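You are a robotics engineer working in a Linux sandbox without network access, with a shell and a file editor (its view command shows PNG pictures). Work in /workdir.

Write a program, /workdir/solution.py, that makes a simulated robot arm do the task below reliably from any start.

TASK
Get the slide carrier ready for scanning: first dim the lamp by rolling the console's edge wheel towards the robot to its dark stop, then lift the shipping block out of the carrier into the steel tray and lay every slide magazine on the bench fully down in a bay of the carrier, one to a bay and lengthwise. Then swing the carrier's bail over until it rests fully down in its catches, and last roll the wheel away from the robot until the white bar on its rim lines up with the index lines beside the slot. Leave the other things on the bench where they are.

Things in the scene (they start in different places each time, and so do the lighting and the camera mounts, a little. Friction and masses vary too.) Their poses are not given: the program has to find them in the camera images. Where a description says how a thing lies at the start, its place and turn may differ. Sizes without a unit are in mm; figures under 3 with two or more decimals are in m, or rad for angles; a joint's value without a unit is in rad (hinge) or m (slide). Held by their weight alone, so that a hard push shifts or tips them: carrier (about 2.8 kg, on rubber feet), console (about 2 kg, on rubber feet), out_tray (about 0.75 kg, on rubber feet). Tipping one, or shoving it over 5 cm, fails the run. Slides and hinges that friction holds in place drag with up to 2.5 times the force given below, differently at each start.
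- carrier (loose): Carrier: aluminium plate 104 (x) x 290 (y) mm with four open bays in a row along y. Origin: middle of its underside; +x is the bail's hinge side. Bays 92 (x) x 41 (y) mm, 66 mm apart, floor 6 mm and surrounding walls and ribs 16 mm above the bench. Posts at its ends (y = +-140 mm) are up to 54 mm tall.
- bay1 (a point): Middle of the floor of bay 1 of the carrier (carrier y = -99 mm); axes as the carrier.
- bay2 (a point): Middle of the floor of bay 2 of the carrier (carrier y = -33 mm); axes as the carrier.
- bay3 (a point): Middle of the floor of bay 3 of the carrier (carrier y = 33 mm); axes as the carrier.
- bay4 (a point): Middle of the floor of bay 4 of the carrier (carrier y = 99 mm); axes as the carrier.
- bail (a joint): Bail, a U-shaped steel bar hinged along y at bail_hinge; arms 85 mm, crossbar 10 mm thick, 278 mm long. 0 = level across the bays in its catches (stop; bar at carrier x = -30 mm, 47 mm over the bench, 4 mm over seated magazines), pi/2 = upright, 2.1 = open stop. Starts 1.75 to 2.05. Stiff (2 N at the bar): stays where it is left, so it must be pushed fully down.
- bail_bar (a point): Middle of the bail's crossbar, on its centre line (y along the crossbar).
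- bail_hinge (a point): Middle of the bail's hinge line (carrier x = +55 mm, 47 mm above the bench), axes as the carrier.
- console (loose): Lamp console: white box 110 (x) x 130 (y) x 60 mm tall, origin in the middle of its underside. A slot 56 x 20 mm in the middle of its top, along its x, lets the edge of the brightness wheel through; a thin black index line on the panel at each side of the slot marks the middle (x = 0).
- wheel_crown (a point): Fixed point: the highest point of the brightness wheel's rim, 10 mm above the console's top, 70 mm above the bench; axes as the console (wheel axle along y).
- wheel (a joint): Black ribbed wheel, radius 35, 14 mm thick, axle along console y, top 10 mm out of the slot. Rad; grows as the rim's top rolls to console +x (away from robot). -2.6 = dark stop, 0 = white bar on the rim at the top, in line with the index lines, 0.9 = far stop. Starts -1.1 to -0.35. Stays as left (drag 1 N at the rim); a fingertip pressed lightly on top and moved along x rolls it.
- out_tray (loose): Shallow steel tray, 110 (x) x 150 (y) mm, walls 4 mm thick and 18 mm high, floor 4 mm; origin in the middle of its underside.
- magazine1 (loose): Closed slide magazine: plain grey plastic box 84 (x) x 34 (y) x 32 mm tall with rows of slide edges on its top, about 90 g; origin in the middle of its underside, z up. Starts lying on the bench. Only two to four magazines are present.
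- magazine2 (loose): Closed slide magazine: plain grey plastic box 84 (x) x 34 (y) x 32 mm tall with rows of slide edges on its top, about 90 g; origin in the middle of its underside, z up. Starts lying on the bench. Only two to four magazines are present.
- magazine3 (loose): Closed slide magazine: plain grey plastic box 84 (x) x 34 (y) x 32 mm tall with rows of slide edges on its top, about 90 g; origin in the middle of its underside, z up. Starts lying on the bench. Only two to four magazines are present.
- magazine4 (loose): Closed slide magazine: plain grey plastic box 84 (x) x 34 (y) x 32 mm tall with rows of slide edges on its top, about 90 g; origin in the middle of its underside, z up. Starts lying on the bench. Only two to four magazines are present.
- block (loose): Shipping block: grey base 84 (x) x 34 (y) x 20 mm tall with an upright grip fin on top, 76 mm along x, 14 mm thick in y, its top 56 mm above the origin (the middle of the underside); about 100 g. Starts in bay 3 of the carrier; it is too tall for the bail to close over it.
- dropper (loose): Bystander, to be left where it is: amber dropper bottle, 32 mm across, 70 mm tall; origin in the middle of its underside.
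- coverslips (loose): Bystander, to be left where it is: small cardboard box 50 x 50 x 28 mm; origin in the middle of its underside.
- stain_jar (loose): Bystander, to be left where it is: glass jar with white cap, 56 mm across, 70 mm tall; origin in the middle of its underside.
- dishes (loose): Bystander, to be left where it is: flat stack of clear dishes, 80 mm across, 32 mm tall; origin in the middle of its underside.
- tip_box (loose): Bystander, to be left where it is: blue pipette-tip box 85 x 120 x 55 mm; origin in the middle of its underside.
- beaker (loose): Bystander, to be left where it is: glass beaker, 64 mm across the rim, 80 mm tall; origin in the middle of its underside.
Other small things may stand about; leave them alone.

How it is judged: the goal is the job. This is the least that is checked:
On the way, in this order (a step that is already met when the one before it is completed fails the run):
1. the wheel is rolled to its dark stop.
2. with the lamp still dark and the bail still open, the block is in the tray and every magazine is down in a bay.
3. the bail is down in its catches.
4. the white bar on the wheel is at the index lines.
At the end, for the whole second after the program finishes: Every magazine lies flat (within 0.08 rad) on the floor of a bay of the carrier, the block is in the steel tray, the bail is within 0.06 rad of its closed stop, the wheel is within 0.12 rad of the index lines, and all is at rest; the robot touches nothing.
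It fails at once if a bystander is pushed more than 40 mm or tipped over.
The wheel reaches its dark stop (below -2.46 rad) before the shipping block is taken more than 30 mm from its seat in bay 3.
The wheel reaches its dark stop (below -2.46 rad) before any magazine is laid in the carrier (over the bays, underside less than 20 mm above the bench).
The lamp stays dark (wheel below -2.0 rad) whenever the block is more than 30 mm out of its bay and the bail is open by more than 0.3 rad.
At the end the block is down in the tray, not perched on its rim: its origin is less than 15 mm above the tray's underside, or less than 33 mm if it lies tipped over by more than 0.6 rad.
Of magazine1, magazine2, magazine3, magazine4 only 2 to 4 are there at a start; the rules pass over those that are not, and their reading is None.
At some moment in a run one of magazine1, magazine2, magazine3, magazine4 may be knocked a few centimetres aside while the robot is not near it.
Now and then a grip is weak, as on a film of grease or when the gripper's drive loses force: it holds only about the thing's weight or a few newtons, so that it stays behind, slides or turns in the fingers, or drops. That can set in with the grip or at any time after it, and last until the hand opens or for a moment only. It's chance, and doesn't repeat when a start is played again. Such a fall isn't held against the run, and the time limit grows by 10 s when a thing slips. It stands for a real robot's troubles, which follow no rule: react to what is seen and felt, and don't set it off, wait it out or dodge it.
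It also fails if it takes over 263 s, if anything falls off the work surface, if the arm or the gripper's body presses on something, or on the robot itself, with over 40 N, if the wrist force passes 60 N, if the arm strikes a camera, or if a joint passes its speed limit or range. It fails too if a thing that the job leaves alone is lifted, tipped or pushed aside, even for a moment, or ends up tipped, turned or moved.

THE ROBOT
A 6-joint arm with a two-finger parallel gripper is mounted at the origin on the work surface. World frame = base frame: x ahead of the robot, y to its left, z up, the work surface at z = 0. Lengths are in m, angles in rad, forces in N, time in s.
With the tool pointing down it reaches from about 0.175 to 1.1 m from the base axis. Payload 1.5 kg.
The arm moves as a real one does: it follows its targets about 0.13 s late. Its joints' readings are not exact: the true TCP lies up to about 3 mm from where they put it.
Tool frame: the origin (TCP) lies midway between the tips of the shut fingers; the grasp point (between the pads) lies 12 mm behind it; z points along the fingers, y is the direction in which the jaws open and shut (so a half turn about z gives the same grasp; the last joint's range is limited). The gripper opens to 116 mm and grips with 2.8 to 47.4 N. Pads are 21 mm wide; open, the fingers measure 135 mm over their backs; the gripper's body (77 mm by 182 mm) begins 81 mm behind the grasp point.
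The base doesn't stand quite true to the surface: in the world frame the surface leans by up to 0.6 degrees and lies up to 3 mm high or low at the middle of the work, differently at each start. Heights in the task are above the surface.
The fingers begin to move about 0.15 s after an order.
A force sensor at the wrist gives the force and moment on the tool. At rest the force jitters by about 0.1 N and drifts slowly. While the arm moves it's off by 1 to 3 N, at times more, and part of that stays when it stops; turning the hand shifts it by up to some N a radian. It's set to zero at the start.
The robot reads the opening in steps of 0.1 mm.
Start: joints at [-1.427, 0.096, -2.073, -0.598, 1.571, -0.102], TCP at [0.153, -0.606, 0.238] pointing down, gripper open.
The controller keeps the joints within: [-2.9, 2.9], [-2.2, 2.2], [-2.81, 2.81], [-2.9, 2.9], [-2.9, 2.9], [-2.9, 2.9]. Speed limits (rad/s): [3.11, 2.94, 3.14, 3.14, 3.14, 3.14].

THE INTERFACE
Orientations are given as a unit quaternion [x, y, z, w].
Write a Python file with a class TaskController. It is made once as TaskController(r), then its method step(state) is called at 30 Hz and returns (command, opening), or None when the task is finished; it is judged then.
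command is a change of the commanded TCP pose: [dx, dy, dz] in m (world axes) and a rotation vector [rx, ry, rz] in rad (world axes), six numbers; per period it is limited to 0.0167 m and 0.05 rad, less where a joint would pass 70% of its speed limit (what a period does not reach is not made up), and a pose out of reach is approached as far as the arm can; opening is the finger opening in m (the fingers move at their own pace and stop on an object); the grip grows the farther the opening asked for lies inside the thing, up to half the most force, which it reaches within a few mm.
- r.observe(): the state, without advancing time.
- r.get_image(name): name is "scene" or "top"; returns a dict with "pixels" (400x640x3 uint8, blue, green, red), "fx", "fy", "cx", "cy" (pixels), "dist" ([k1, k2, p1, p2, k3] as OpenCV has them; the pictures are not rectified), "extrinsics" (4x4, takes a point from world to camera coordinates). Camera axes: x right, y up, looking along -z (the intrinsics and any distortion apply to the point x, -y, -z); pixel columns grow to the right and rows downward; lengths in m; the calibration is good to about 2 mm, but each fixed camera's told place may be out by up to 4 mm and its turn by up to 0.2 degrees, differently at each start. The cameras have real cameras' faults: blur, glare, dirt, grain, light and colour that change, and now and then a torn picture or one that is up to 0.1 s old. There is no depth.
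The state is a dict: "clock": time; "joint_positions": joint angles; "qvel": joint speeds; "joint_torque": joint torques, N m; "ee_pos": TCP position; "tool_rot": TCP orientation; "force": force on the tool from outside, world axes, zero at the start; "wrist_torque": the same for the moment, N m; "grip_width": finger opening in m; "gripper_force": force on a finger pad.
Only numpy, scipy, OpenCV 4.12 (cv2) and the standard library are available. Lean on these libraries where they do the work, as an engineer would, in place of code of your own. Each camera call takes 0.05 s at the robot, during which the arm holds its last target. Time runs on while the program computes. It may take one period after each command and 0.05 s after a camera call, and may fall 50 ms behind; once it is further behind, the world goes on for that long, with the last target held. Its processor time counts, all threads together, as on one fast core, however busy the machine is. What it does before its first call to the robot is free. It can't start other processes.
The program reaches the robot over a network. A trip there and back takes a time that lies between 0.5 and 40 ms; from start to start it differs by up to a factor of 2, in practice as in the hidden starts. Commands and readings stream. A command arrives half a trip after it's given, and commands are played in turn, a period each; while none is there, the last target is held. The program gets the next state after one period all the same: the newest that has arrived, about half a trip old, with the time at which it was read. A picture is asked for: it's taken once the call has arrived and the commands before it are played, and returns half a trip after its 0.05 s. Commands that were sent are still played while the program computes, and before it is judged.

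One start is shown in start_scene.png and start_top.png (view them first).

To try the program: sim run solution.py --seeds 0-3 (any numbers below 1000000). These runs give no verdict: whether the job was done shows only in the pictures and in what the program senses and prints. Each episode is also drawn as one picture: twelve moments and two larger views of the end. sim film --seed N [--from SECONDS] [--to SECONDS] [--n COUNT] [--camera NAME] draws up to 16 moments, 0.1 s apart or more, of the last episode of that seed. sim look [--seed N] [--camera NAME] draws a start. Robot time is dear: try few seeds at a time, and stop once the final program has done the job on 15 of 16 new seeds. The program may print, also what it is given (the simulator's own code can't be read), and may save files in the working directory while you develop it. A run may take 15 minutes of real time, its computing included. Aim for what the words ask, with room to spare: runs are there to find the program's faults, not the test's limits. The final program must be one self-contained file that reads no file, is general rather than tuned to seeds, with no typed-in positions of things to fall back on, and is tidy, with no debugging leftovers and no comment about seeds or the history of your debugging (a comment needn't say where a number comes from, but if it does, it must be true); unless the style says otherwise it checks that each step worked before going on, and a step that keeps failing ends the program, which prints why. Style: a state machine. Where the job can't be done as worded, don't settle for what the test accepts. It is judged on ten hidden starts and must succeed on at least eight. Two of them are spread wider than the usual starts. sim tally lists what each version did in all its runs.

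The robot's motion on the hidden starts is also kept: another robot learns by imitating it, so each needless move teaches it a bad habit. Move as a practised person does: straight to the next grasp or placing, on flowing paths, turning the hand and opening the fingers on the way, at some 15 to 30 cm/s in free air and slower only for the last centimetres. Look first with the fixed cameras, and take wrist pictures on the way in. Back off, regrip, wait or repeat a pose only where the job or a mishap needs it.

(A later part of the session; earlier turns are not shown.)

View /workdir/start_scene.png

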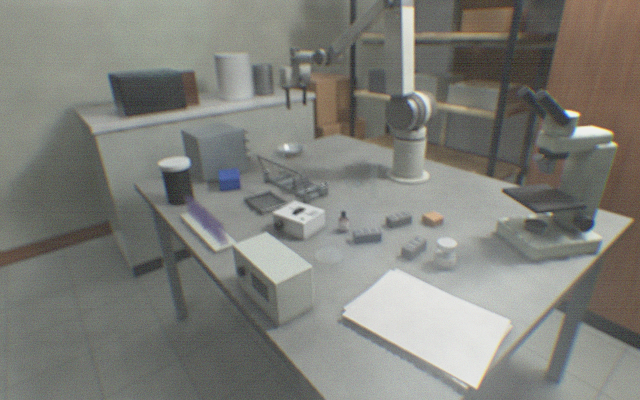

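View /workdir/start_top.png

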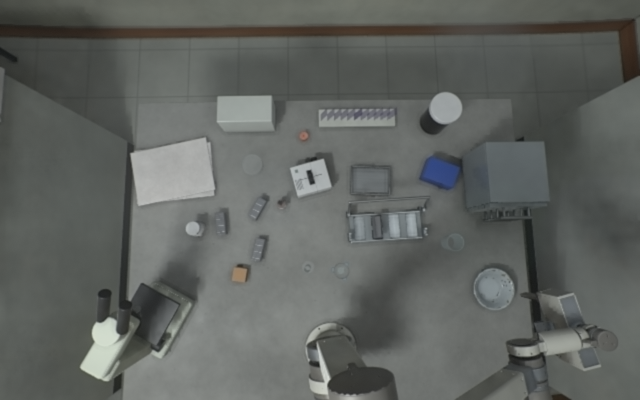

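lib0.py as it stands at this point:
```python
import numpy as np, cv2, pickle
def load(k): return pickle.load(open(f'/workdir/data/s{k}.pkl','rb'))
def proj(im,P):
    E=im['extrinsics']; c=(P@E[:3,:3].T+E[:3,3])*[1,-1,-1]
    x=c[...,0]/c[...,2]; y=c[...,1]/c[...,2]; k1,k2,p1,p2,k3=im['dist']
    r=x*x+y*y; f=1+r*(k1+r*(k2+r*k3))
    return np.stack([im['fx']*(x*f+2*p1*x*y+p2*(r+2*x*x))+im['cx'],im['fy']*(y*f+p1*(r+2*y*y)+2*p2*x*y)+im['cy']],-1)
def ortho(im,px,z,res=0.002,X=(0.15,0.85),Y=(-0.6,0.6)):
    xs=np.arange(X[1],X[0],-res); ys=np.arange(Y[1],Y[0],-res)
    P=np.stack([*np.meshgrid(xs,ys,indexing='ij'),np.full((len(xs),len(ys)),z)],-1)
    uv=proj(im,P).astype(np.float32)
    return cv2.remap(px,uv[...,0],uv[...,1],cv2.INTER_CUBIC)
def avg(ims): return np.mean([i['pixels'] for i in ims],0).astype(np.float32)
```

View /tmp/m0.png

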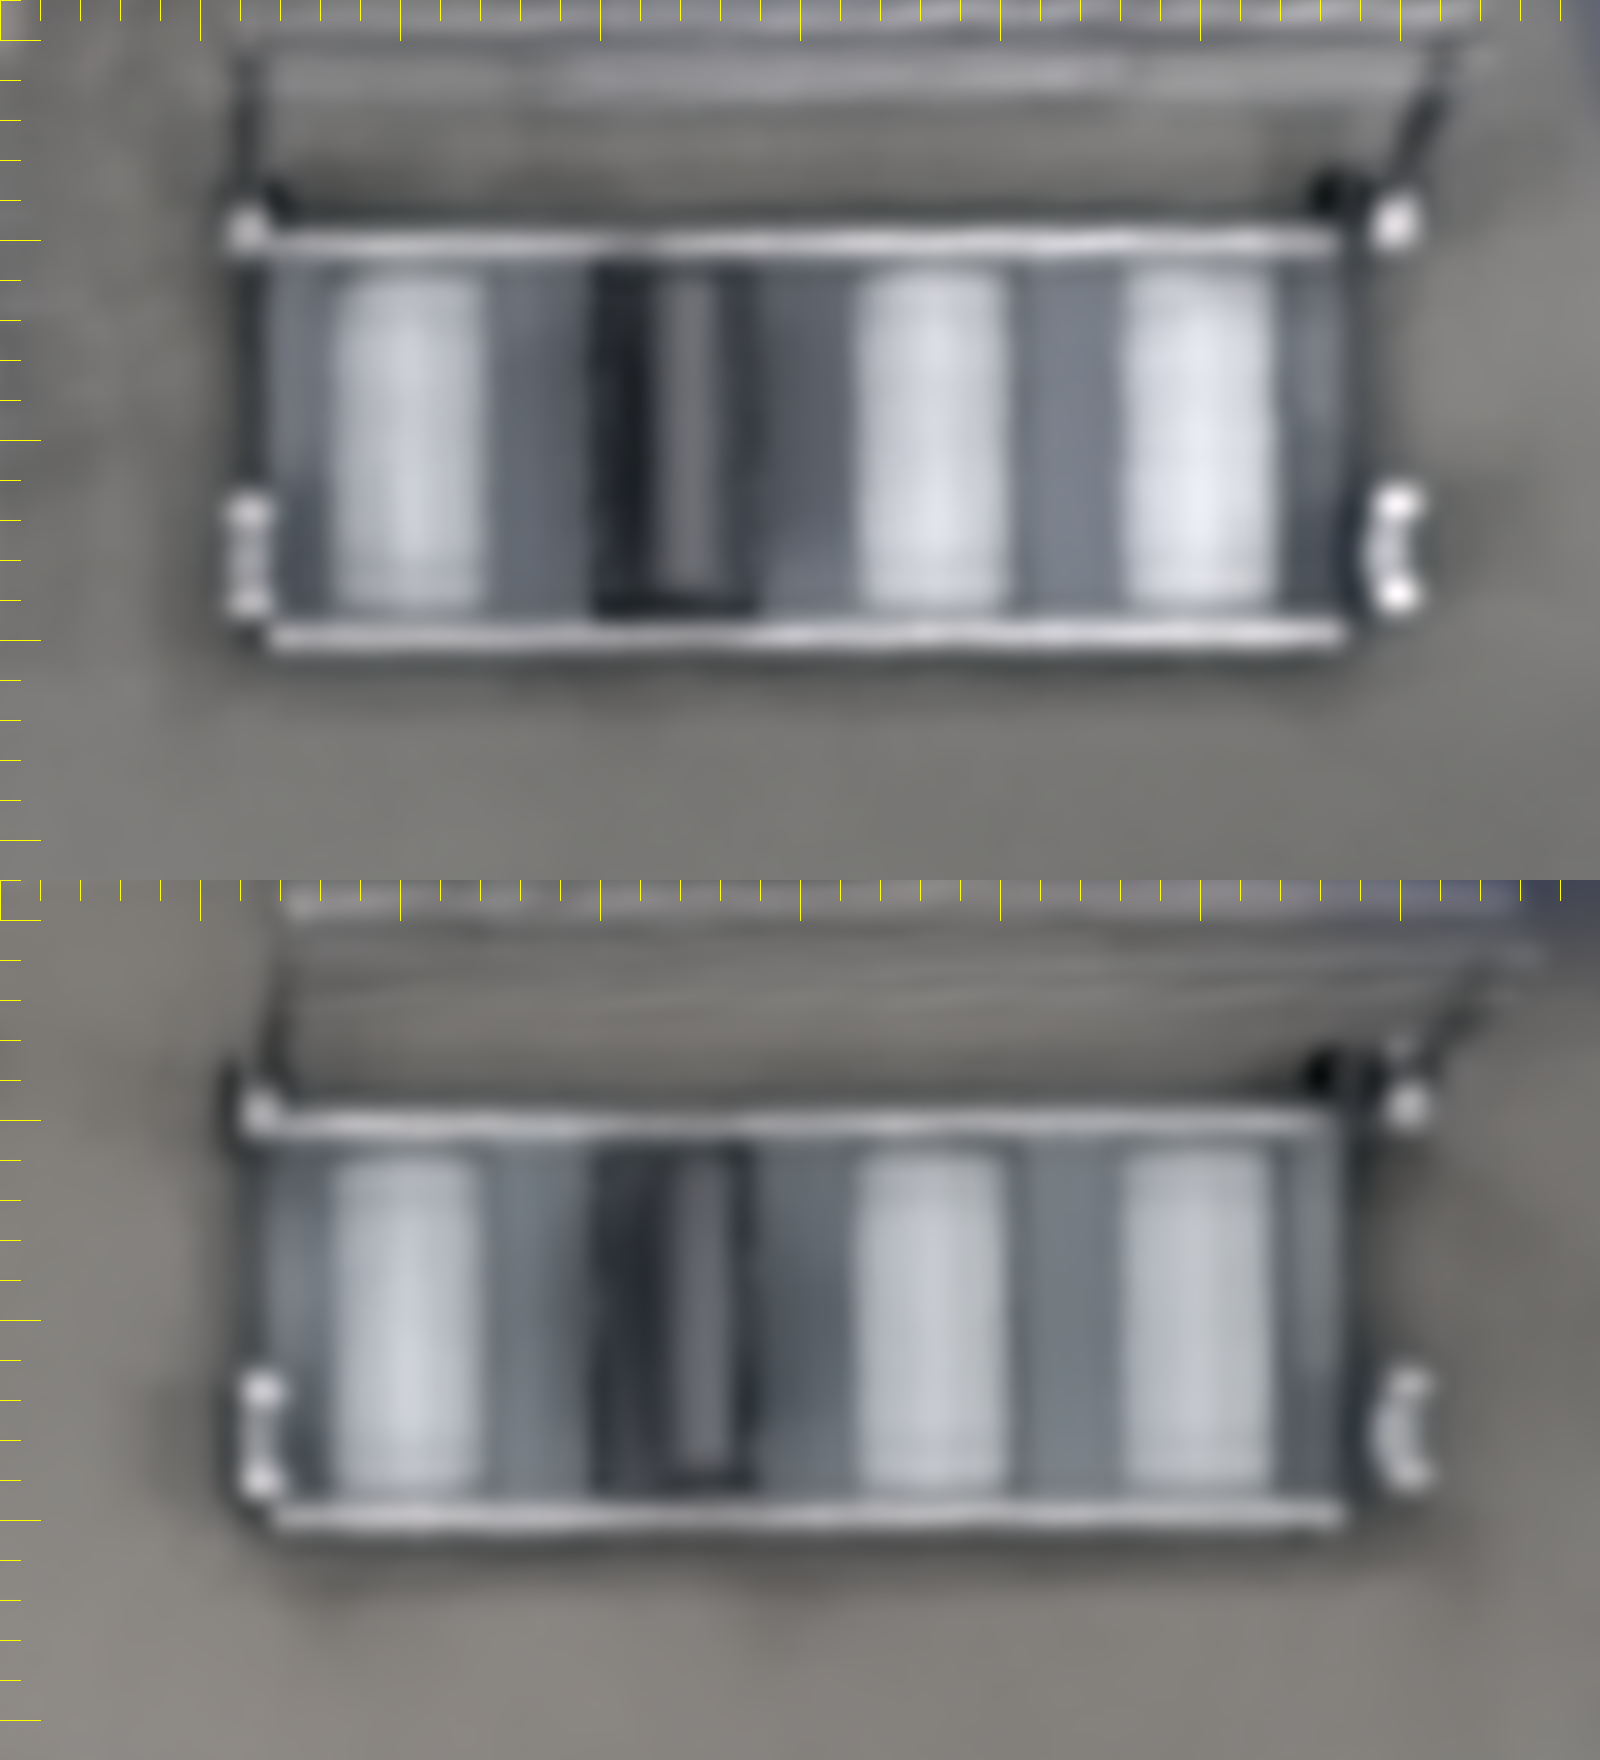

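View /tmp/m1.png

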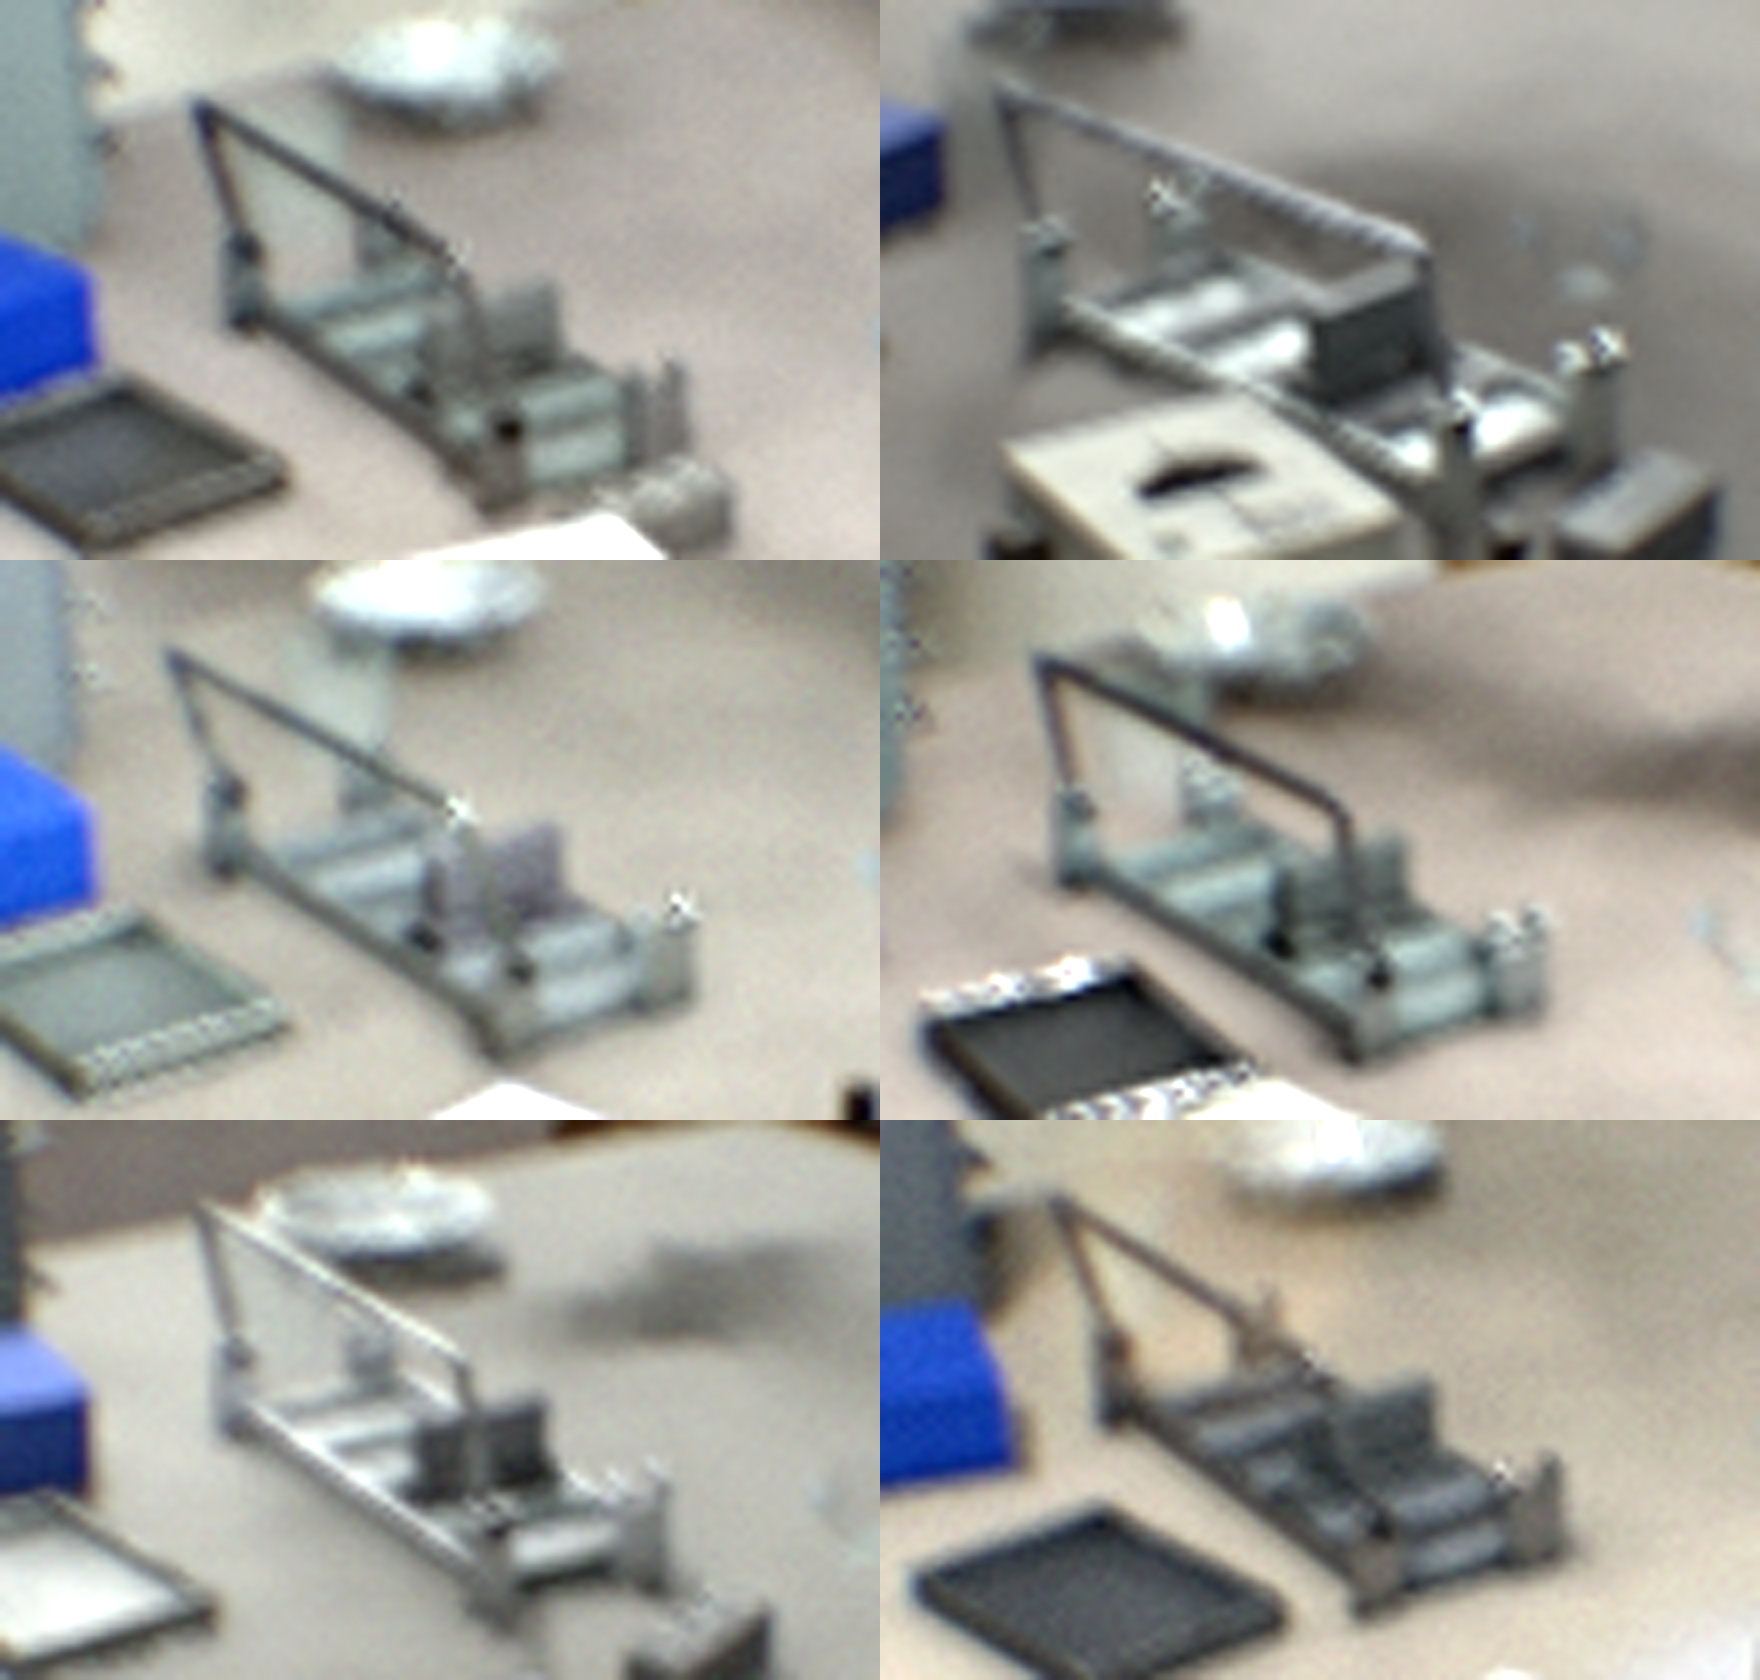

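```bash
cd /workdir; cat > vis.py <<'E'
import itertools
import cv2
import numpy as np
from scipy import ndimage
from scipy.optimize import least_squares
from scipy.spatial.transform import Rotation

cv2.setNumThreads(1)
MM = 1e-3
UP = np.array([0.0, 0.0, 1.0])
MAGAZINE = np.array([84, 34, 32]) * MM
CONSOLE = np.array([110, 130, 60]) * MM
BAYS = np.array([-99, -33, 33, 99]) * MM
HINGE = np.array([55, 0, 47]) * MM
BAIL_ARM = 85 * MM

def turn(yaw):
    """Rotation matrices about the vertical."""
    return Rotation.from_rotvec(np.multiply.outer(yaw, UP)).as_matrix()

class Camera:
    def __init__(self, shot):
        self.focal = np.array([shot["fx"], shot["fy"]])
        self.middle = np.array([shot["cx"], shot["cy"]])
        self.dist = shot["dist"]
        told = np.asarray(shot["extrinsics"])
        self.told_axes = told[:3, :3] * [[1], [-1], [-1]]
        self.told_place = -told[:3, :3].T @ told[:3, 3]
        self.correct(np.zeros(6))

    def correct(self, error):
        self.place = self.told_place + error[:3]
        self.axes = self.told_axes @ Rotation.from_rotvec(error[3:]).as_matrix()

    def project(self, points):
        c = (points - self.place) @ self.axes.T
        x, y = c[..., 0] / c[..., 2], c[..., 1] / c[..., 2]
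        k1, k2, p1, p2, k3 = self.dist
        r = x * x + y * y
        radial = 1 + r * (k1 + r * (k2 + r * k3))
        u = x * radial + 2 * p1 * x * y + p2 * (r + 2 * x * x)
        v = y * radial + 2 * p2 * x * y + p1 * (r + 2 * y * y)
        return np.stack([u, v], -1) * self.focal + self.middle

def box_edges(size, centre=None):
    """rows: end a, end b, normal 1, normal 2"""
    half = np.asarray(size) / 2
    centre = half * UP if centre is None else np.asarray(centre)
    edges = []
    for i, j, k in ((0, 1, 2), (1, 2, 0), (2, 0, 1)):
        for sj, sk in itertools.product((-1, 1), repeat=2):
            along, n1, n2 = np.eye(3)[[i, j, k]] * [[1], [sj], [sk]]
            mid = centre + (n1 + n2) * half
            edges.append([mid - along * half, mid + along * half, n1, n2])
    return np.array(edges)

def lines(*ends):
    return np.array([[np.multiply(a, MM), np.multiply(b, MM), UP, UP] for a, b in ends])

def outline(x, y, z):
    c = [(x, y, z), (-x, y, z), (-x, -y, z), (x, -y, z)]
    return lines(*zip(c, c[1:] + c[:1]))

MAGAZINE_EDGES = box_edges(MAGAZINE)
CONSOLE_EDGES = box_edges(CONSOLE)
TRAY_EDGES = np.vstack([outline(55, 75, 18), outline(51, 71, 18)])
CARRIER_EDGES = lines(*[((x, y, 16), (x, y + 134, 16)) for x in (-52, -46, 46, 52) for y in (-134, 0)],
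                      *[((-44, y + s, 16), (44, y + s, 16)) for y in (-99, -33, 99) for s in (-20.5, 20.5)])

class Picture:
    def __init__(self, camera, shots):
        self.camera = camera
        frames = np.array([s["pixels"] for s in shots], np.float32)
        level = frames[:, ::4, ::4].mean((1, 2), keepdims=True)
        frames *= 128 / level
        self.pixels = np.median(frames, 0)
        self.clear = np.ones(self.pixels.shape[:2], np.float32)

    def hide(self, corners, margin=2):
        hull = cv2.convexHull(np.round(self.camera.project(corners)).astype(np.int32))
        cv2.fillConvexPoly(self.clear, hull, 0)
        cv2.polylines(self.clear, [hull], True, 0, 2 * margin)

MIX = np.array([[1/3, 1/3, 1/3], [1, -0.5, -0.5], [0, 0.87, -0.87]], np.float32)
OPT = dict(sig=0.6, a0=0.015, lam=0.15, psf=1.0, chroma=1.0)
class EdgeProbe:
    ZOOM, SAMPLES = 3, 8
    def __init__(self, picture, edges, axes, origin, reach=10):
        cam = self.camera = picture.camera
        world = edges @ axes.T
        facing = np.einsum("enk,ek->en", world[:, 2:], cam.place - origin - world[:, :2].mean(1))
        edges = edges[facing.max(1) > 0]
        ends = cam.project(edges[:, :2] @ axes.T + origin)
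        span = ends[:, 1] - ends[:, 0]
        length = np.linalg.norm(span, axis=1)
        keep = length > 3.5
        edges, ends, span, length = edges[keep], ends[keep], span[keep], length[keep]
        self.normal = (span[:, ::-1] * [1, -1] / length[:, None]).astype(np.float32)
        n = self.SAMPLES
        t = (0.5 + np.outer(1 - 2 / length, (np.arange(n) + 0.5) / n - 0.5))[..., None]
        self.points = edges[:, :1] * (1 - t) + edges[:, 1:2] * t
        uv = cam.project(self.points @ axes.T + origin)
        self.corner = np.maximum(ends.min((0, 1)).astype(int) - reach, 0)
        (u0, v0), (u1, v1) = self.corner, ends.max((0, 1)).astype(int) + reach
        patch = cv2.transform(picture.pixels[v0:v1, u0:u1], MIX*np.float32([[1],[OPT['chroma']],[OPT['chroma']]]))
        patch /= patch[..., 0].mean() + 10
        patch = cv2.resize(patch, None, fx=self.ZOOM, fy=self.ZOOM, interpolation=cv2.INTER_LANCZOS4)
        patch = cv2.GaussianBlur(patch, (0, 0), OPT['sig'] * self.ZOOM)
        self.gradient = [cv2.Sobel(patch, -1, *d, scale=self.ZOOM / 8) for d in ((1, 0), (0, 1))]
        self.clear = ndimage.map_coordinates(picture.clear, uv[..., ::-1].transpose(2, 0, 1), order=0)
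        self.weight = (length - 2) * self.clear.mean(1)
        self.share = self.weight.sum() / (length - 2).sum()
        self.clear /= np.maximum(self.clear.sum(1, keepdims=True), 1)
        # overlap
        rel = uv[:, None] - ends[None, :, None].mean(3)
        across = np.einsum("efsk,fk->efs", rel, self.normal)
        along = np.einsum("efsk,fk->efs", rel, span / length[:, None])
        cos = self.normal @ self.normal.T
        overlap = (np.exp(-across ** 2 / (2 * (OPT['psf']**2+OPT['sig']**2))) * (abs(along) < length[:, None] / 2)).mean(2) * cos * (abs(cos) > 0.98)
        overlap = (overlap + overlap.T) / 2
        self.solve = np.linalg.inv(overlap + OPT['lam'] * np.eye(len(edges)))
        self.group = np.maximum(abs(overlap), 0) > 0.15
        self.group = self.group / self.group.sum(1, keepdims=True)

    def sample(self, axes, origins):
        world = self.points.reshape(-1, 3) @ axes.swapaxes(-1, -2) + origins[:, None]
        uv = ((self.camera.project(world) - self.corner + 0.5) * self.ZOOM - 0.5).astype(np.float32)
        gu, gv = (cv2.remap(g, uv, None, cv2.INTER_LINEAR).reshape(len(uv), -1, self.SAMPLES, 3) for g in self.gradient)
        return gu, gv

    def score(self, axes, origins):
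        gu, gv = self.sample(axes, origins)
        b = (self.clear[:, None] @ gu)[:, :, 0] * self.normal[:, :1] + (self.clear[:, None] @ gv)[:, :, 0] * self.normal[:, 1:]
        energy = np.maximum((b * (self.solve @ b)).sum(2) @ self.group.T, 0)
        return np.log1p(energy / OPT['a0'] ** 2) @ self.weight

    def agreement(self, axes, origin):
        gu, gv = (g[0] for g in self.sample(axes[None], origin[None]))
        nu, nv = self.normal.T[..., None, None]
        across, along = ((gu * nu + gv * nv) ** 2).sum(2), ((gu * nv - gv * nu) ** 2).sum(2)
        a = ((across - along) / (across + along + 0.012 ** 2) * self.clear).sum(1)
        return a @ self.weight / max(self.weight.sum(), 1)

def climb(score, start, step, rounds=4):
    grid = np.array(list(itertools.product((0, -1, 1, -2, 2), repeat=len(start))))
    best = np.array(start, float)
    for i in range(rounds):
        trials = best + grid * np.asarray(step) / 2.2 ** i
        best = trials[np.argmax(score(trials))]
    return best

def fit(pictures, edges, pose, plane=np.zeros(3), step=2.5 * MM, rounds=4):
    def place(p):
        return turn(p[..., 2]), np.stack([p[..., 0], p[..., 1], plane[0] + p[..., :2] @ plane[1:]], -1)
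    probes = [EdgeProbe(p, edges, *place(np.asarray(pose))) for p in pictures]
    radius = abs(edges[:, :2, :2]).max()
    pose = climb(lambda p: sum(q.score(*place(p)) for q in probes), pose, [step, step, step / radius], rounds)
    return pose, [q.agreement(*place(pose)) for q in probes], [q.share for q in probes]

CELL = 3 * MM
AREA = (0.15, 0.86), (-0.60, 0.62)
GRID = np.stack(np.meshgrid(*[np.arange(*a, CELL) for a in AREA], indexing="ij"), -1)

def edge_field(picture, z):
    uv = picture.camera.project(np.dstack([GRID, np.full(GRID.shape[:2], z)])).astype(np.float32)
    plan = cv2.remap(picture.pixels, uv, None, cv2.INTER_LINEAR)
    plan = cv2.GaussianBlur(cv2.transform(np.log(plan + 10), MIX), (0, 0), 0.7)
    gx, gy = cv2.Sobel(plan, -1, 0, 1, scale=1 / 8), cv2.Sobel(plan, -1, 1, 0, scale=1 / 8)
    one=np.ones((1,3),np.float32)
    xx, yy, xy = (cv2.transform(g,one) for g in (gx * gx, gy * gy, gx * gy))
    scale = cv2.remap(picture.clear, uv, None, cv2.INTER_NEAREST) / (xx + yy + 0.012 ** 2)
    return np.array([xx - yy, 2 * xy, xx + yy]) * scale

def scan(field, edges, yaws):
    """level edges along x or y"""
    points, signs = [], []
    for a, b in edges[:, :2, :2]:
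        n = int(np.linalg.norm(b - a) / MM)
        points.append(np.linspace(a, b, n)[4:-4])
        signs.append(np.full(n - 8, 1 if abs(b - a).argmax() else -1))
    points, signs = np.vstack(points), np.concatenate(signs)
    half = int(np.linalg.norm(points, axis=1).max() / CELL) + 1
    scores = []
    for yaw in yaws:
        kernel = np.zeros((2 * half + 1,) * 2, np.float32)
        np.add.at(kernel, tuple(np.round(points @ turn(yaw)[:2, :2].T / CELL + half).astype(int).T), signs / len(signs))
        scores.append(cv2.filter2D(field[0] * float(np.cos(2 * yaw)) + field[1] * float(np.sin(2 * yaw)), -1, kernel, borderType=cv2.BORDER_CONSTANT))
    return np.max(scores, 0), yaws[np.argmax(scores, 0)]

def peaks(score, yaw, count):
    i, j = np.nonzero(score == cv2.dilate(score, np.ones((9, 9))))
    order = np.argsort(-score[i, j])[:count]
    return [np.r_[GRID[a, b], yaw[a, b],score[a,b]] for a, b in zip(i[order], j[order])]

def corners(size, pose, z=0.):
    c = np.array(list(itertools.product((-.5, .5), (-.5, .5), (0, 1)))) * size
    return c @ turn(pose[2]).T + [pose[0], pose[1], z]
def inside(xy,pose,half):
    return (abs((xy-pose[:2])@turn(pose[2])[:2,:2])<half).all(-1)
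E
cat > t1.py <<'E'
from vis import *
import pickle,time,sys,copy
from lib0 import load
np.set_printoptions(precision=3,suppress=True,linewidth=200)
res={}
for k in range(24):
    d=load(k); t0=time.process_time()
    top,sc=[Picture(Camera(d[n][0]),d[n][:3]) for n in('top','scene')]
    f16=edge_field(top,.016)
    con=peaks(*scan(edge_field(top,.06),np.vstack([outline(55,65,60),outline(28,10,60),outline(28,10,60)]),np.arange(-.6,.61,.08)),1)[0]
    car=peaks(*scan(f16,CARRIER_EDGES,np.arange(-.6,.61,.04)),3)
    t1=time.process_time()
    conp,a1,_=fit([top],CONSOLE_EDGES,con[:3]); carp,a2,_=fit([top],CARRIER_EDGES,car[0][:3])
    t2=time.process_time()
    s,y=scan(f16*~inside(GRID,carp,[.06,.15]),TRAY_EDGES,np.arange(-.6,.61,.06)); s-=.5*cv2.blur(f16[2],(21,31)); s[inside(GRID,conp,[.1,.1])]=0
    tr=peaks(s,y,2); trp,a3,_=fit([top],TRAY_EDGES,tr[0][:3])
    sc2=copy.copy(sc); sc2.clear=sc.clear.copy(); sc2.hide(corners(CONSOLE,conp))
    t3=time.process_time()
    f=.6*edge_field(top,.032)+.4*edge_field(sc2,.032)
    s,y=scan(f,outline(42,17,32),np.arange(-np.pi/2,np.pi/2,np.pi/18))
    s[inside(GRID,carp,[.065,.155])|inside(GRID,conp,[.07,.08])|inside(GRID,trp,[.07,.09])]=0
    t4=time.process_time()
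    M=[]
    for c in peaks(s,y,8):
        p,a,sh=fit([top,sc2],MAGAZINE_EDGES,c[:3],rounds=3); M.append((p,a,sh,c[3]))
    t5=time.process_time()
    print(k,conp,np.array(a1),carp,np.array(a2),np.array([c[3] for c in car]),trp,np.array([c[3] for c in tr]),np.diff([t0,t1,t2,t3,t4,t5]))
    for p,a,sh,c in M: print('     ',p,'%.2f'%c,np.array(a),np.array(sh))
    res[k]=(conp,carp,trp,M)
pickle.dump(res,open('logs/t1.pkl','wb'))
E
OMP_NUM_THREADS=1 OPENBLAS_NUM_THREADS=1 python3 t1.py
```

```text
0 [ 0.672 -0.039 -0.268] [0.987] [ 0.491 -0.231  0.105] [0.872] [0.76  0.643 0.632] [ 0.664 -0.231 -0.019] [0.572 0.545] [0.268 0.01  0.11  0.094 0.037]
      [0.481 0.292 0.503] 0.59 [0.535 0.49 ] [1. 1.]
      [ 0.292  0.337 -0.388] 0.55 [0.689 0.509] [1. 1.]
      [ 0.502  0.019 -0.653] 0.51 [0.547 0.834] [1. 1.]
      [ 0.704 -0.472  1.222] 0.47 [0.389 0.237] [1. 1.]
      [ 0.831  0.256 -1.467] 0.46 [0.707 0.07 ] [1. 1.]
      [ 0.74  -0.104  1.456] 0.46 [0.42  0.097] [1.   0.74]
      [ 0.748 -0.063  1.292] 0.46 [0.563 0.108] [1.    0.705]
      [ 0.442  0.14  -0.219] 0.46 [0.53  0.606] [1. 1.]
1 [ 0.647  0.127 -0.301] [0.969] [ 0.529 -0.146 -0.122] [0.871] [0.773 0.672 0.672] [ 0.678 -0.396 -0.292] [0.591 0.45 ] [0.253 0.009 0.094 0.09  0.037]
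      [0.213 0.579 1.032] 0.61 [0.488 0.236] [1. 1.]
      [ 0.843  0.255 -1.544] 0.59 [0.776 0.372] [1. 1.]
      [0.19  0.536 1.059] 0.56 [0.654 0.206] [1. 1.]
      [0.716 0.094 1.277] 0.49 [0.45  0.166] [1.    0.677]
      [0.437 0.428 0.437] 0.48 [0.532 0.08 ] [1. 1.]
      [ 0.546  0.536 -1.423] 0.48 [0.379 0.167] [1. 1.]
      [0.443 0.396 0.432] 0.47 [ 0.471 -0.062] [1. 1.]
      [ 0.59  -0.182  1.495] 0.45 [0.483 0.177] [1. 1.]
2 [ 0.637  0.107 -0.21 ] [0.925] [ 0.463 -0.22  -0.099] [0.72] [0.581 0.549 0.526] [ 0.652 -0.25   0.052] [0.563 0.454] [0.25  0.008 0.094 0.089 0.038]
      [ 0.637 -0.501 -0.032] 0.62 [0.626 0.455] [1. 1.]
      [0.502 0.401 0.068] 0.58 [0.612 0.674] [1. 1.]
      [0.453 0.215 0.115] 0.57 [0.736 0.675] [1. 1.]
      [0.197 0.542 1.08 ] 0.56 [0.705 0.249] [1. 1.]
      [0.5   0.372 0.012] 0.55 [0.659 0.135] [1. 1.]
      [ 0.819 -0.448 -1.472] 0.54 [ 0.486 -0.023] [1. 1.]
      [0.448 0.182 0.014] 0.51 [0.739 0.1  ] [1. 1.]
      [0.224 0.588 1.08 ] 0.50 [0.435 0.423] [1. 1.]
3 [0.651 0.066 0.009] [0.973] [ 0.414 -0.238  0.011] [0.619] [0.554 0.527 0.522] [ 0.617 -0.143  0.135] [0.584 0.576] [0.247 0.008 0.095 0.088 0.036]
      [0.514 0.228 0.952] 0.58 [0.571 0.364] [1. 1.]
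      [ 0.397  0.133 -0.583] 0.55 [0.825 0.318] [1. 1.]
      [ 0.522  0.007 -0.147] 0.52 [0.807 0.549] [1.    0.582]
      [ 0.368  0.435 -0.568] 0.52 [0.623 0.197] [1. 1.]
      [ 0.423  0.16  -0.551] 0.50 [0.785 0.578] [1. 1.]
      [ 0.499 -0.019 -0.281] 0.48 [0.706 0.419] [1.    0.762]
      [0.179 0.54  1.002] 0.47 [0.53  0.427] [1. 1.]
      [ 0.578  0.466 -1.356] 0.47 [0.418 0.117] [1. 1.]
4 [0.653 0.157 0.019] [0.981] [ 0.52  -0.247 -0.103] [0.869] [0.763 0.667 0.637] [ 0.681 -0.236 -0.099] [0.493 0.472] [0.252 0.009 0.099 0.093 0.038]
      [ 0.294  0.371 -0.333] 0.64 [0.777 0.521] [1. 1.]
      [0.468 0.322 0.683] 0.61 [0.689 0.665] [1. 1.]
      [ 0.606 -0.164  1.364] 0.59 [0.653 0.197] [1. 1.]
      [0.518 0.116 0.349] 0.58 [0.533 0.523] [1.    0.657]
      [ 0.588 -0.331  1.594] 0.58 [ 0.424 -0.035] [1. 1.]
      [0.513 0.256 0.317] 0.57 [0.723 0.557] [1. 1.]
      [ 0.598 -0.253  1.349] 0.53 [0.568 0.108] [1. 1.]
      [ 0.783 -0.072 -1.603] 0.52 [0.475 0.106] [1. 1.]
5 [ 0.621  0.13  -0.162] [0.986] [ 0.452 -0.115 -0.059] [0.852] [0.704 0.644 0.622] [ 0.628 -0.131  0.103] [0.578 0.573] [0.261 0.008 0.096 0.09  0.035]
      [ 0.405  0.439 -0.321] 0.54 [0.731 0.358] [1. 1.]
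      [ 0.635 -0.466  0.279] 0.54 [0.771 0.107] [1. 1.]
      [0.528 0.326 0.162] 0.54 [0.622 0.475] [1. 1.]
      [ 0.467  0.143 -0.666] 0.49 [0.662 0.379] [1.   0.98]
      [ 0.527 -0.074 -1.618] 0.48 [0.614 0.103] [1.    0.888]
      [ 0.832  0.347 -1.598] 0.47 [0.585 0.211] [1. 1.]
      [ 0.83   0.25  -1.531] 0.46 [0.704 0.133] [1. 1.]
      [ 0.638  0.041 -0.068] 0.46 [0.698 0.126] [1.    0.357]
6 [0.647 0.067 0.217] [0.978] [ 0.486 -0.181 -0.026] [0.913] [0.797 0.665 0.644] [ 0.616 -0.391 -0.244] [0.434 0.361] [0.253 0.008 0.095 0.091 0.037]
      [0.541 0.22  0.045] 0.67 [0.832 0.661] [1. 1.]
      [0.409 0.173 0.222] 0.64 [0.684 0.638] [1. 1.]
      [0.522 0.293 0.254] 0.63 [0.748 0.606] [1. 1.]
      [0.552 0.221 0.072] 0.55 [0.595 0.471] [1. 1.]
      [ 0.421  0.44  -0.047] 0.54 [0.831 0.367] [1. 1.]
      [0.542 0.254 0.115] 0.53 [0.522 0.161] [1. 1.]
      [ 0.564  0.253 -0.087] 0.50 [0.307 0.232] [1. 1.]
      [ 0.565 -0.212 -1.586] 0.49 [0.62  0.078] [1. 1.]
7 [ 0.652  0.092 -0.128] [0.982] [ 0.457 -0.274 -0.068] [0.748] [0.632 0.603 0.586] [ 0.605 -0.411 -0.07 ] [0.592 0.564] [0.246 0.008 0.093 0.092 0.037]
      [0.421 0.052 0.437] 0.59 [0.761 0.657] [1. 1.]
      [0.429 0.152 0.083] 0.53 [0.691 0.597] [1. 1.]
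      [ 0.355  0.286 -0.337] 0.52 [0.642 0.526] [1. 1.]
      [0.211 0.581 1.094] 0.51 [0.447 0.382] [1. 1.]
      [ 0.843  0.246 -1.499] 0.51 [0.552 0.364] [1. 1.]
      [ 0.608  0.237 -0.758] 0.51 [0.614 0.634] [1.    0.975]
      [0.19  0.542 1.059] 0.50 [0.586 0.353] [1. 1.]
      [ 0.632  0.268 -0.786] 0.48 [0.342 0.391] [1. 1.]
8 [ 0.625  0.092 -0.152] [0.979] [ 0.448 -0.046  0.066] [0.947] [0.835 0.743 0.707] [ 0.515 -0.407  0.258] [0.525 0.497] [0.239 0.008 0.091 0.087 0.036]
      [0.495 0.418 0.   ] 0.87 [0.866 0.623] [1. 1.]
      [0.413 0.28  0.261] 0.84 [0.858 0.664] [1. 1.]
      [0.464 0.176 0.267] 0.84 [0.926 0.686] [1. 1.]
      [ 0.834  0.238 -1.769] 0.58 [0.605 0.072] [1. 1.]
      [0.589 0.232 0.977] 0.52 [0.408 0.405] [1. 1.]
      [ 0.697 -0.258 -1.425] 0.49 [0.469 0.353] [1. 1.]
      [0.193 0.573 0.714] 0.46 [0.551 0.314] [1. 1.]
      [0.22  0.556 0.874] 0.46 [0.159 0.384] [1. 1.]
9 [ 0.628  0.092 -0.266] [0.972] [ 0.481 -0.132  0.063] [0.765] [0.649 0.632 0.586] [ 0.665 -0.167  0.09 ] [0.554 0.447] [0.25  0.008 0.094 0.088 0.036]
      [0.488 0.245 0.524] 0.62 [0.859 0.414] [1. 1.]
      [0.508 0.37  0.06 ] 0.59 [0.734 0.486] [1. 1.]
      [0.445 0.083 0.015] 0.58 [0.862 0.464] [1. 1.]
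      [ 0.668 -0.464  0.495] 0.51 [0.735 0.172] [1. 1.]
      [0.499 0.217 0.452] 0.48 [ 0.53  -0.013] [1. 1.]
      [0.193 0.534 1.059] 0.48 [0.557 0.183] [1. 1.]
      [ 0.845  0.256 -1.511] 0.47 [0.509 0.329] [1. 1.]
      [ 0.822 -0.433 -1.61 ] 0.45 [0.301 0.142] [1. 1.]
10 [ 0.641  0.084 -0.266] [0.992] [ 0.418 -0.214 -0.09 ] [0.813] [0.769 0.629 0.629] [ 0.615 -0.372  0.393] [0.579 0.536] [0.252 0.008 0.093 0.088 0.035]
      [0.593 0.271 0.189] 0.73 [0.85  0.696] [1. 1.]
      [0.47  0.083 0.382] 0.65 [0.91 0.67] [1. 1.]
      [ 0.49   0.327 -0.441] 0.65 [0.917 0.572] [1. 1.]
      [ 0.484 -0.279  1.488] 0.48 [ 0.585 -0.043] [1. 1.]
      [0.2   0.559 1.104] 0.45 [0.496 0.235] [1. 1.]
      [ 0.83   0.247 -1.556] 0.44 [0.697 0.075] [1. 1.]
      [ 0.831  0.35  -1.571] 0.44 [0.586 0.124] [1. 1.]
      [0.716 0.066 1.324] 0.44 [0.731 0.014] [1.    0.652]
11 [0.652 0.103 0.009] [0.977] [ 0.418 -0.244 -0.112] [0.716] [0.645 0.636 0.616] [ 0.624 -0.436 -0.162] [0.597 0.463] [0.239 0.008 0.092 0.089 0.035]
      [0.509 0.393 0.13 ] 0.72 [0.516 0.658] [1. 1.]
      [ 0.519  0.273 -0.497] 0.66 [0.618 0.874] [1. 1.]
      [ 0.495  0.089 -0.187] 0.56 [0.677 0.668] [1.    0.945]
      [0.385 0.184 0.556] 0.53 [0.397 0.573] [1. 1.]
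      [ 0.502 -0.298 -1.717] 0.51 [0.508 0.281] [1. 1.]
      [ 0.503 -0.165  1.304] 0.49 [0.549 0.041] [1. 1.]
      [ 0.733  0.143 -1.556] 0.48 [0.316 0.164] [1.    0.624]
      [ 0.499 -0.327  1.456] 0.47 [0.551 0.323] [1. 1.]
12 [0.656 0.122 0.019] [0.939] [ 0.451 -0.093 -0.082] [0.802] [0.709 0.629 0.592] [ 0.663 -0.16  -0.026] [0.609 0.353] [0.249 0.008 0.093 0.089 0.036]
      [0.418 0.415 0.641] 0.67 [0.75  0.336] [1. 1.]
      [0.529 0.146 0.551] 0.62 [0.814 0.52 ] [1.    0.874]
      [0.435 0.266 0.175] 0.62 [0.647 0.586] [1. 1.]
      [0.425 0.296 0.175] 0.57 [0.631 0.134] [1. 1.]
      [ 0.573 -0.331  0.207] 0.54 [0.898 0.137] [1. 1.]
      [ 0.835  0.254 -1.571] 0.51 [0.779 0.183] [1. 1.]
      [ 0.211 -0.509 -0.187] 0.51 [0.536 0.538] [1. 1.]
      [0.517 0.173 0.497] 0.49 [0.657 0.267] [1. 1.]
13 [0.662 0.131 0.178] [0.984] [ 0.464 -0.203 -0.061] [0.832] [0.734 0.656 0.653] [ 0.646 -0.231 -0.036] [0.576 0.575] [0.255 0.008 0.095 0.091 0.035]
      [0.457 0.417 0.115] 0.74 [0.705 0.615] [1. 1.]
      [ 0.838  0.26  -1.571] 0.58 [0.555 0.34 ] [1. 1.]
      [ 0.5    0.237 -0.103] 0.56 [0.761 0.681] [1. 1.]
      [ 0.819 -0.437 -1.472] 0.49 [0.521 0.072] [1. 1.]
      [ 0.571  0.469 -1.409] 0.47 [0.581 0.151] [1. 1.]
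      [ 0.62  -0.502  0.035] 0.46 [0.763 0.018] [1. 1.]
      [0.659 0.045 0.162] 0.45 [0.79 0.  ] [1. 0.]
      [ 0.537 -0.2   -1.63 ] 0.45 [0.587 0.183] [1. 1.]
14 [ 0.636  0.104 -0.259] [0.984] [ 0.493 -0.198  0.088] [0.889] [0.773 0.66  0.631] [ 0.644 -0.204  0.057] [0.679 0.445] [0.239 0.008 0.092 0.088 0.035]
      [0.469 0.241 0.207] 0.57 [0.618 0.405] [1. 1.]
      [0.406 0.131 0.666] 0.51 [0.606 0.39 ] [1. 1.]
      [ 0.604 -0.401 -1.412] 0.50 [0.604 0.088] [1. 1.]
      [ 0.829  0.254 -1.511] 0.46 [0.634 0.018] [1. 1.]
      [0.572 0.154 1.31 ] 0.45 [0.666 0.242] [1.    0.501]
      [ 0.833  0.352 -1.479] 0.43 [0.585 0.127] [1. 1.]
      [0.375 0.147 0.513] 0.43 [0.308 0.185] [1. 1.]
      [ 0.647 -0.488 -0.134] 0.42 [0.427 0.545] [1. 1.]
15 [0.63  0.158 0.246] [0.938] [ 0.424 -0.179 -0.11 ] [0.867] [0.747 0.613 0.599] [ 0.691 -0.077  0.117] [0.709 0.457] [0.249 0.009 0.095 0.092 0.036]
      [0.511 0.269 0.234] 0.62 [0.724 0.598] [1. 1.]
      [0.491 0.01  0.147] 0.57 [0.726 0.468] [1.    0.764]
      [ 0.517 -0.102  1.468] 0.53 [0.762 0.225] [1. 1.]
      [ 0.83   0.255 -1.538] 0.51 [0.744 0.125] [1. 1.]
      [ 0.494 -0.293  1.423] 0.50 [0.533 0.077] [1. 1.]
      [ 0.595 -0.497 -0.088] 0.50 [0.244 0.736] [1. 1.]
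      [ 0.629 -0.38  -0.103] 0.47 [0.573 0.71 ] [1. 1.]
      [ 0.63  -0.351 -0.012] 0.46 [0.544 0.418] [1. 1.]
16 [0.622 0.113 0.121] [0.982] [ 0.432 -0.294 -0.04 ] [0.886] [0.807 0.675 0.653] [ 0.702 -0.45   0.065] [0.445 0.411] [0.255 0.008 0.093 0.088 0.035]
      [0.454 0.101 0.1  ] 0.53 [0.631 0.299] [1.    0.904]
      [ 0.6    0.353 -0.06 ] 0.52 [0.854 0.147] [1. 1.]
      [ 0.48   0.251 -0.087] 0.51 [0.734 0.234] [1. 1.]
      [ 0.495 -0.4    1.503] 0.49 [ 0.534 -0.212] [1. 1.]
      [ 0.47  -0.553  1.411] 0.49 [ 0.573 -0.006] [1. 1.]
      [ 0.429 -0.014 -0.372] 0.48 [0.358 0.595] [1. 1.]
      [ 0.437 -0.139 -0.099] 0.47 [0.494 0.216] [1. 1.]
      [ 0.831  0.35  -1.571] 0.46 [0.578 0.058] [1. 1.]
17 [0.646 0.066 0.061] [0.981] [ 0.418 -0.226 -0.034] [0.82] [0.699 0.663 0.626] [ 0.644 -0.42  -0.16 ] [0.573 0.516] [0.25  0.008 0.094 0.087 0.036]
      [ 0.634  0.315 -0.583] 0.57 [0.646 0.648] [1. 1.]
      [ 0.466  0.418 -0.234] 0.49 [0.812 0.314] [1. 1.]
      [0.178 0.555 1.053] 0.47 [0.509 0.431] [1. 1.]
      [ 0.544 -0.128  1.364] 0.47 [0.492 0.279] [1.    0.778]
      [ 0.827  0.254 -1.538] 0.46 [0.678 0.087] [1. 1.]
      [0.179 0.538 1.107] 0.46 [0.611 0.21 ] [1. 1.]
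      [ 0.543 -0.138  1.324] 0.45 [0.368 0.318] [1.   0.84]
      [ 0.646 -0.02   0.06 ] 0.45 [0.808 0.   ] [1. 0.]
18 [0.639 0.07  0.145] [0.947] [ 0.521 -0.19  -0.099] [0.809] [0.713 0.582 0.567] [ 0.657 -0.406 -0.156] [0.496 0.394] [0.234 0.008 0.092 0.089 0.035]
      [0.478 0.363 0.189] 0.66 [0.724 0.665] [1. 1.]
      [ 0.472  0.26  -0.846] 0.63 [0.801 0.695] [1. 1.]
      [0.432 0.143 0.421] 0.58 [0.663 0.751] [1. 1.]
      [ 0.592 -0.223 -1.65 ] 0.53 [0.514 0.219] [1. 1.]
      [ 0.725  0.097 -1.425] 0.50 [0.408 0.178] [1.    0.601]
      [ 0.673 -0.224 -0.16 ] 0.50 [0.48  0.427] [1. 1.]
      [ 0.607 -0.161  1.456] 0.50 [0.591 0.372] [1.    0.948]
      [ 0.842  0.252 -1.558] 0.48 [0.415 0.356] [1. 1.]
19 [ 0.634  0.128 -0.032] [0.871] [ 0.406 -0.238 -0.108] [0.85] [0.803 0.643 0.637] [ 0.638 -0.241  0.03 ] [0.561 0.423] [0.257 0.008 0.092 0.087 0.037]
      [ 0.524  0.244 -0.115] 0.68 [0.663 0.614] [1. 1.]
      [0.393 0.392 0.671] 0.62 [0.838 0.187] [1. 1.]
      [ 0.84   0.25  -1.524] 0.61 [0.686 0.315] [1. 1.]
      [0.454 0.019 0.376] 0.56 [0.814 0.539] [1.    0.967]
      [ 0.589 -0.36  -0.173] 0.50 [0.762 0.093] [1. 1.]
      [0.618 0.219 0.012] 0.49 [0.771 0.434] [1.    0.491]
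      [ 0.473  0.151 -0.71 ] 0.49 [0.771 0.387] [1. 1.]
      [ 0.486 -0.151  1.503] 0.47 [0.637 0.192] [1. 1.]
20 [ 0.648  0.088 -0.134] [0.974] [ 0.472 -0.134  0.006] [0.929] [0.798 0.689 0.635] [ 0.636 -0.153  0.101] [0.552 0.524] [0.239 0.008 0.093 0.091 0.036]
      [ 0.405  0.274 -0.349] 0.67 [0.677 0.685] [1. 1.]
      [0.573 0.304 0.012] 0.66 [0.617 0.744] [1. 1.]
      [ 0.553 -0.197 -1.524] 0.54 [0.547 0.302] [1. 1.]
      [0.511 0.197 0.781] 0.50 [0.26  0.634] [1. 1.]
      [ 0.544 -0.043 -1.603] 0.49 [0.79  0.267] [1.    0.529]
      [ 0.541 -0.237  1.419] 0.49 [ 0.419 -0.044] [1. 1.]
      [ 0.649 -0.345 -1.269] 0.48 [0.627 0.25 ] [1. 1.]
      [ 0.829  0.255 -1.556] 0.47 [0.61  0.167] [1. 1.]
21 [0.631 0.168 0.213] [0.98] [ 0.457 -0.219 -0.103] [0.643] [0.554 0.547 0.515] [ 0.604 -0.416 -0.343] [0.577 0.548] [0.249 0.008 0.093 0.088 0.036]
      [0.428 0.231 0.13 ] 0.59 [0.84  0.552] [1. 1.]
      [ 0.568 -0.195 -1.702] 0.56 [0.481 0.322] [1. 1.]
      [ 0.542 -0.35   1.179] 0.50 [0.248 0.201] [1. 1.]
      [ 0.553  0.278 -0.099] 0.50 [0.528 0.586] [1. 1.]
      [ 0.5    0.362 -0.092] 0.50 [0.766 0.451] [1. 1.]
      [0.196 0.551 1.007] 0.49 [0.657 0.268] [1. 1.]
      [0.416 0.223 0.115] 0.47 [0.472 0.658] [1. 1.]
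      [ 0.571  0.474 -1.351] 0.47 [0.545 0.137] [1. 1.]
22 [ 0.622  0.098 -0.267] [0.978] [ 0.496 -0.25   0.032] [0.712] [0.602 0.588 0.57 ] [ 0.679 -0.438 -0.062] [0.526 0.47 ] [0.244 0.009 0.093 0.087 0.036]
      [0.476 0.406 0.568] 0.67 [0.613 0.671] [1. 1.]
      [ 0.5    0.313 -0.047] 0.65 [0.663 0.727] [1. 1.]
      [0.493 0.237 0.142] 0.58 [0.669 0.764] [1. 1.]
      [0.488 0.144 0.697] 0.52 [0.351 0.445] [1. 1.]
      [ 0.571  0.467 -1.483] 0.51 [0.669 0.179] [1. 1.]
      [0.193 0.542 1.088] 0.51 [0.612 0.293] [1. 1.]
      [0.449 0.382 0.552] 0.50 [0.64  0.375] [1. 1.]
      [0.223 0.594 1.196] 0.49 [0.381 0.399] [1. 1.]
23 [ 0.651  0.09  -0.099] [0.972] [ 0.431 -0.064 -0.097] [0.949] [0.852 0.702 0.698] [ 0.617 -0.403 -0.297] [0.529 0.403] [0.245 0.009 0.093 0.09  0.036]
      [ 0.519  0.145 -0.027] 0.71 [0.654 0.715] [1. 1.]
      [ 0.841  0.25  -1.553] 0.61 [0.697 0.379] [1. 1.]
      [ 0.633  0.326 -0.032] 0.61 [0.542 0.57 ] [1. 1.]
      [ 0.506  0.139 -0.06 ] 0.56 [0.435 0.561] [1. 1.]
      [ 0.575  0.081 -1.586] 0.49 [0.652 0.665] [1.    0.228]
      [0.583 0.136 1.396] 0.49 [0.54  0.184] [1.    0.426]
      [ 0.62   0.327 -0.025] 0.49 [0.365 0.201] [1. 1.]
      [ 0.654  0.356 -0.13 ] 0.47 [0.27  0.369] [1. 1.]
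```

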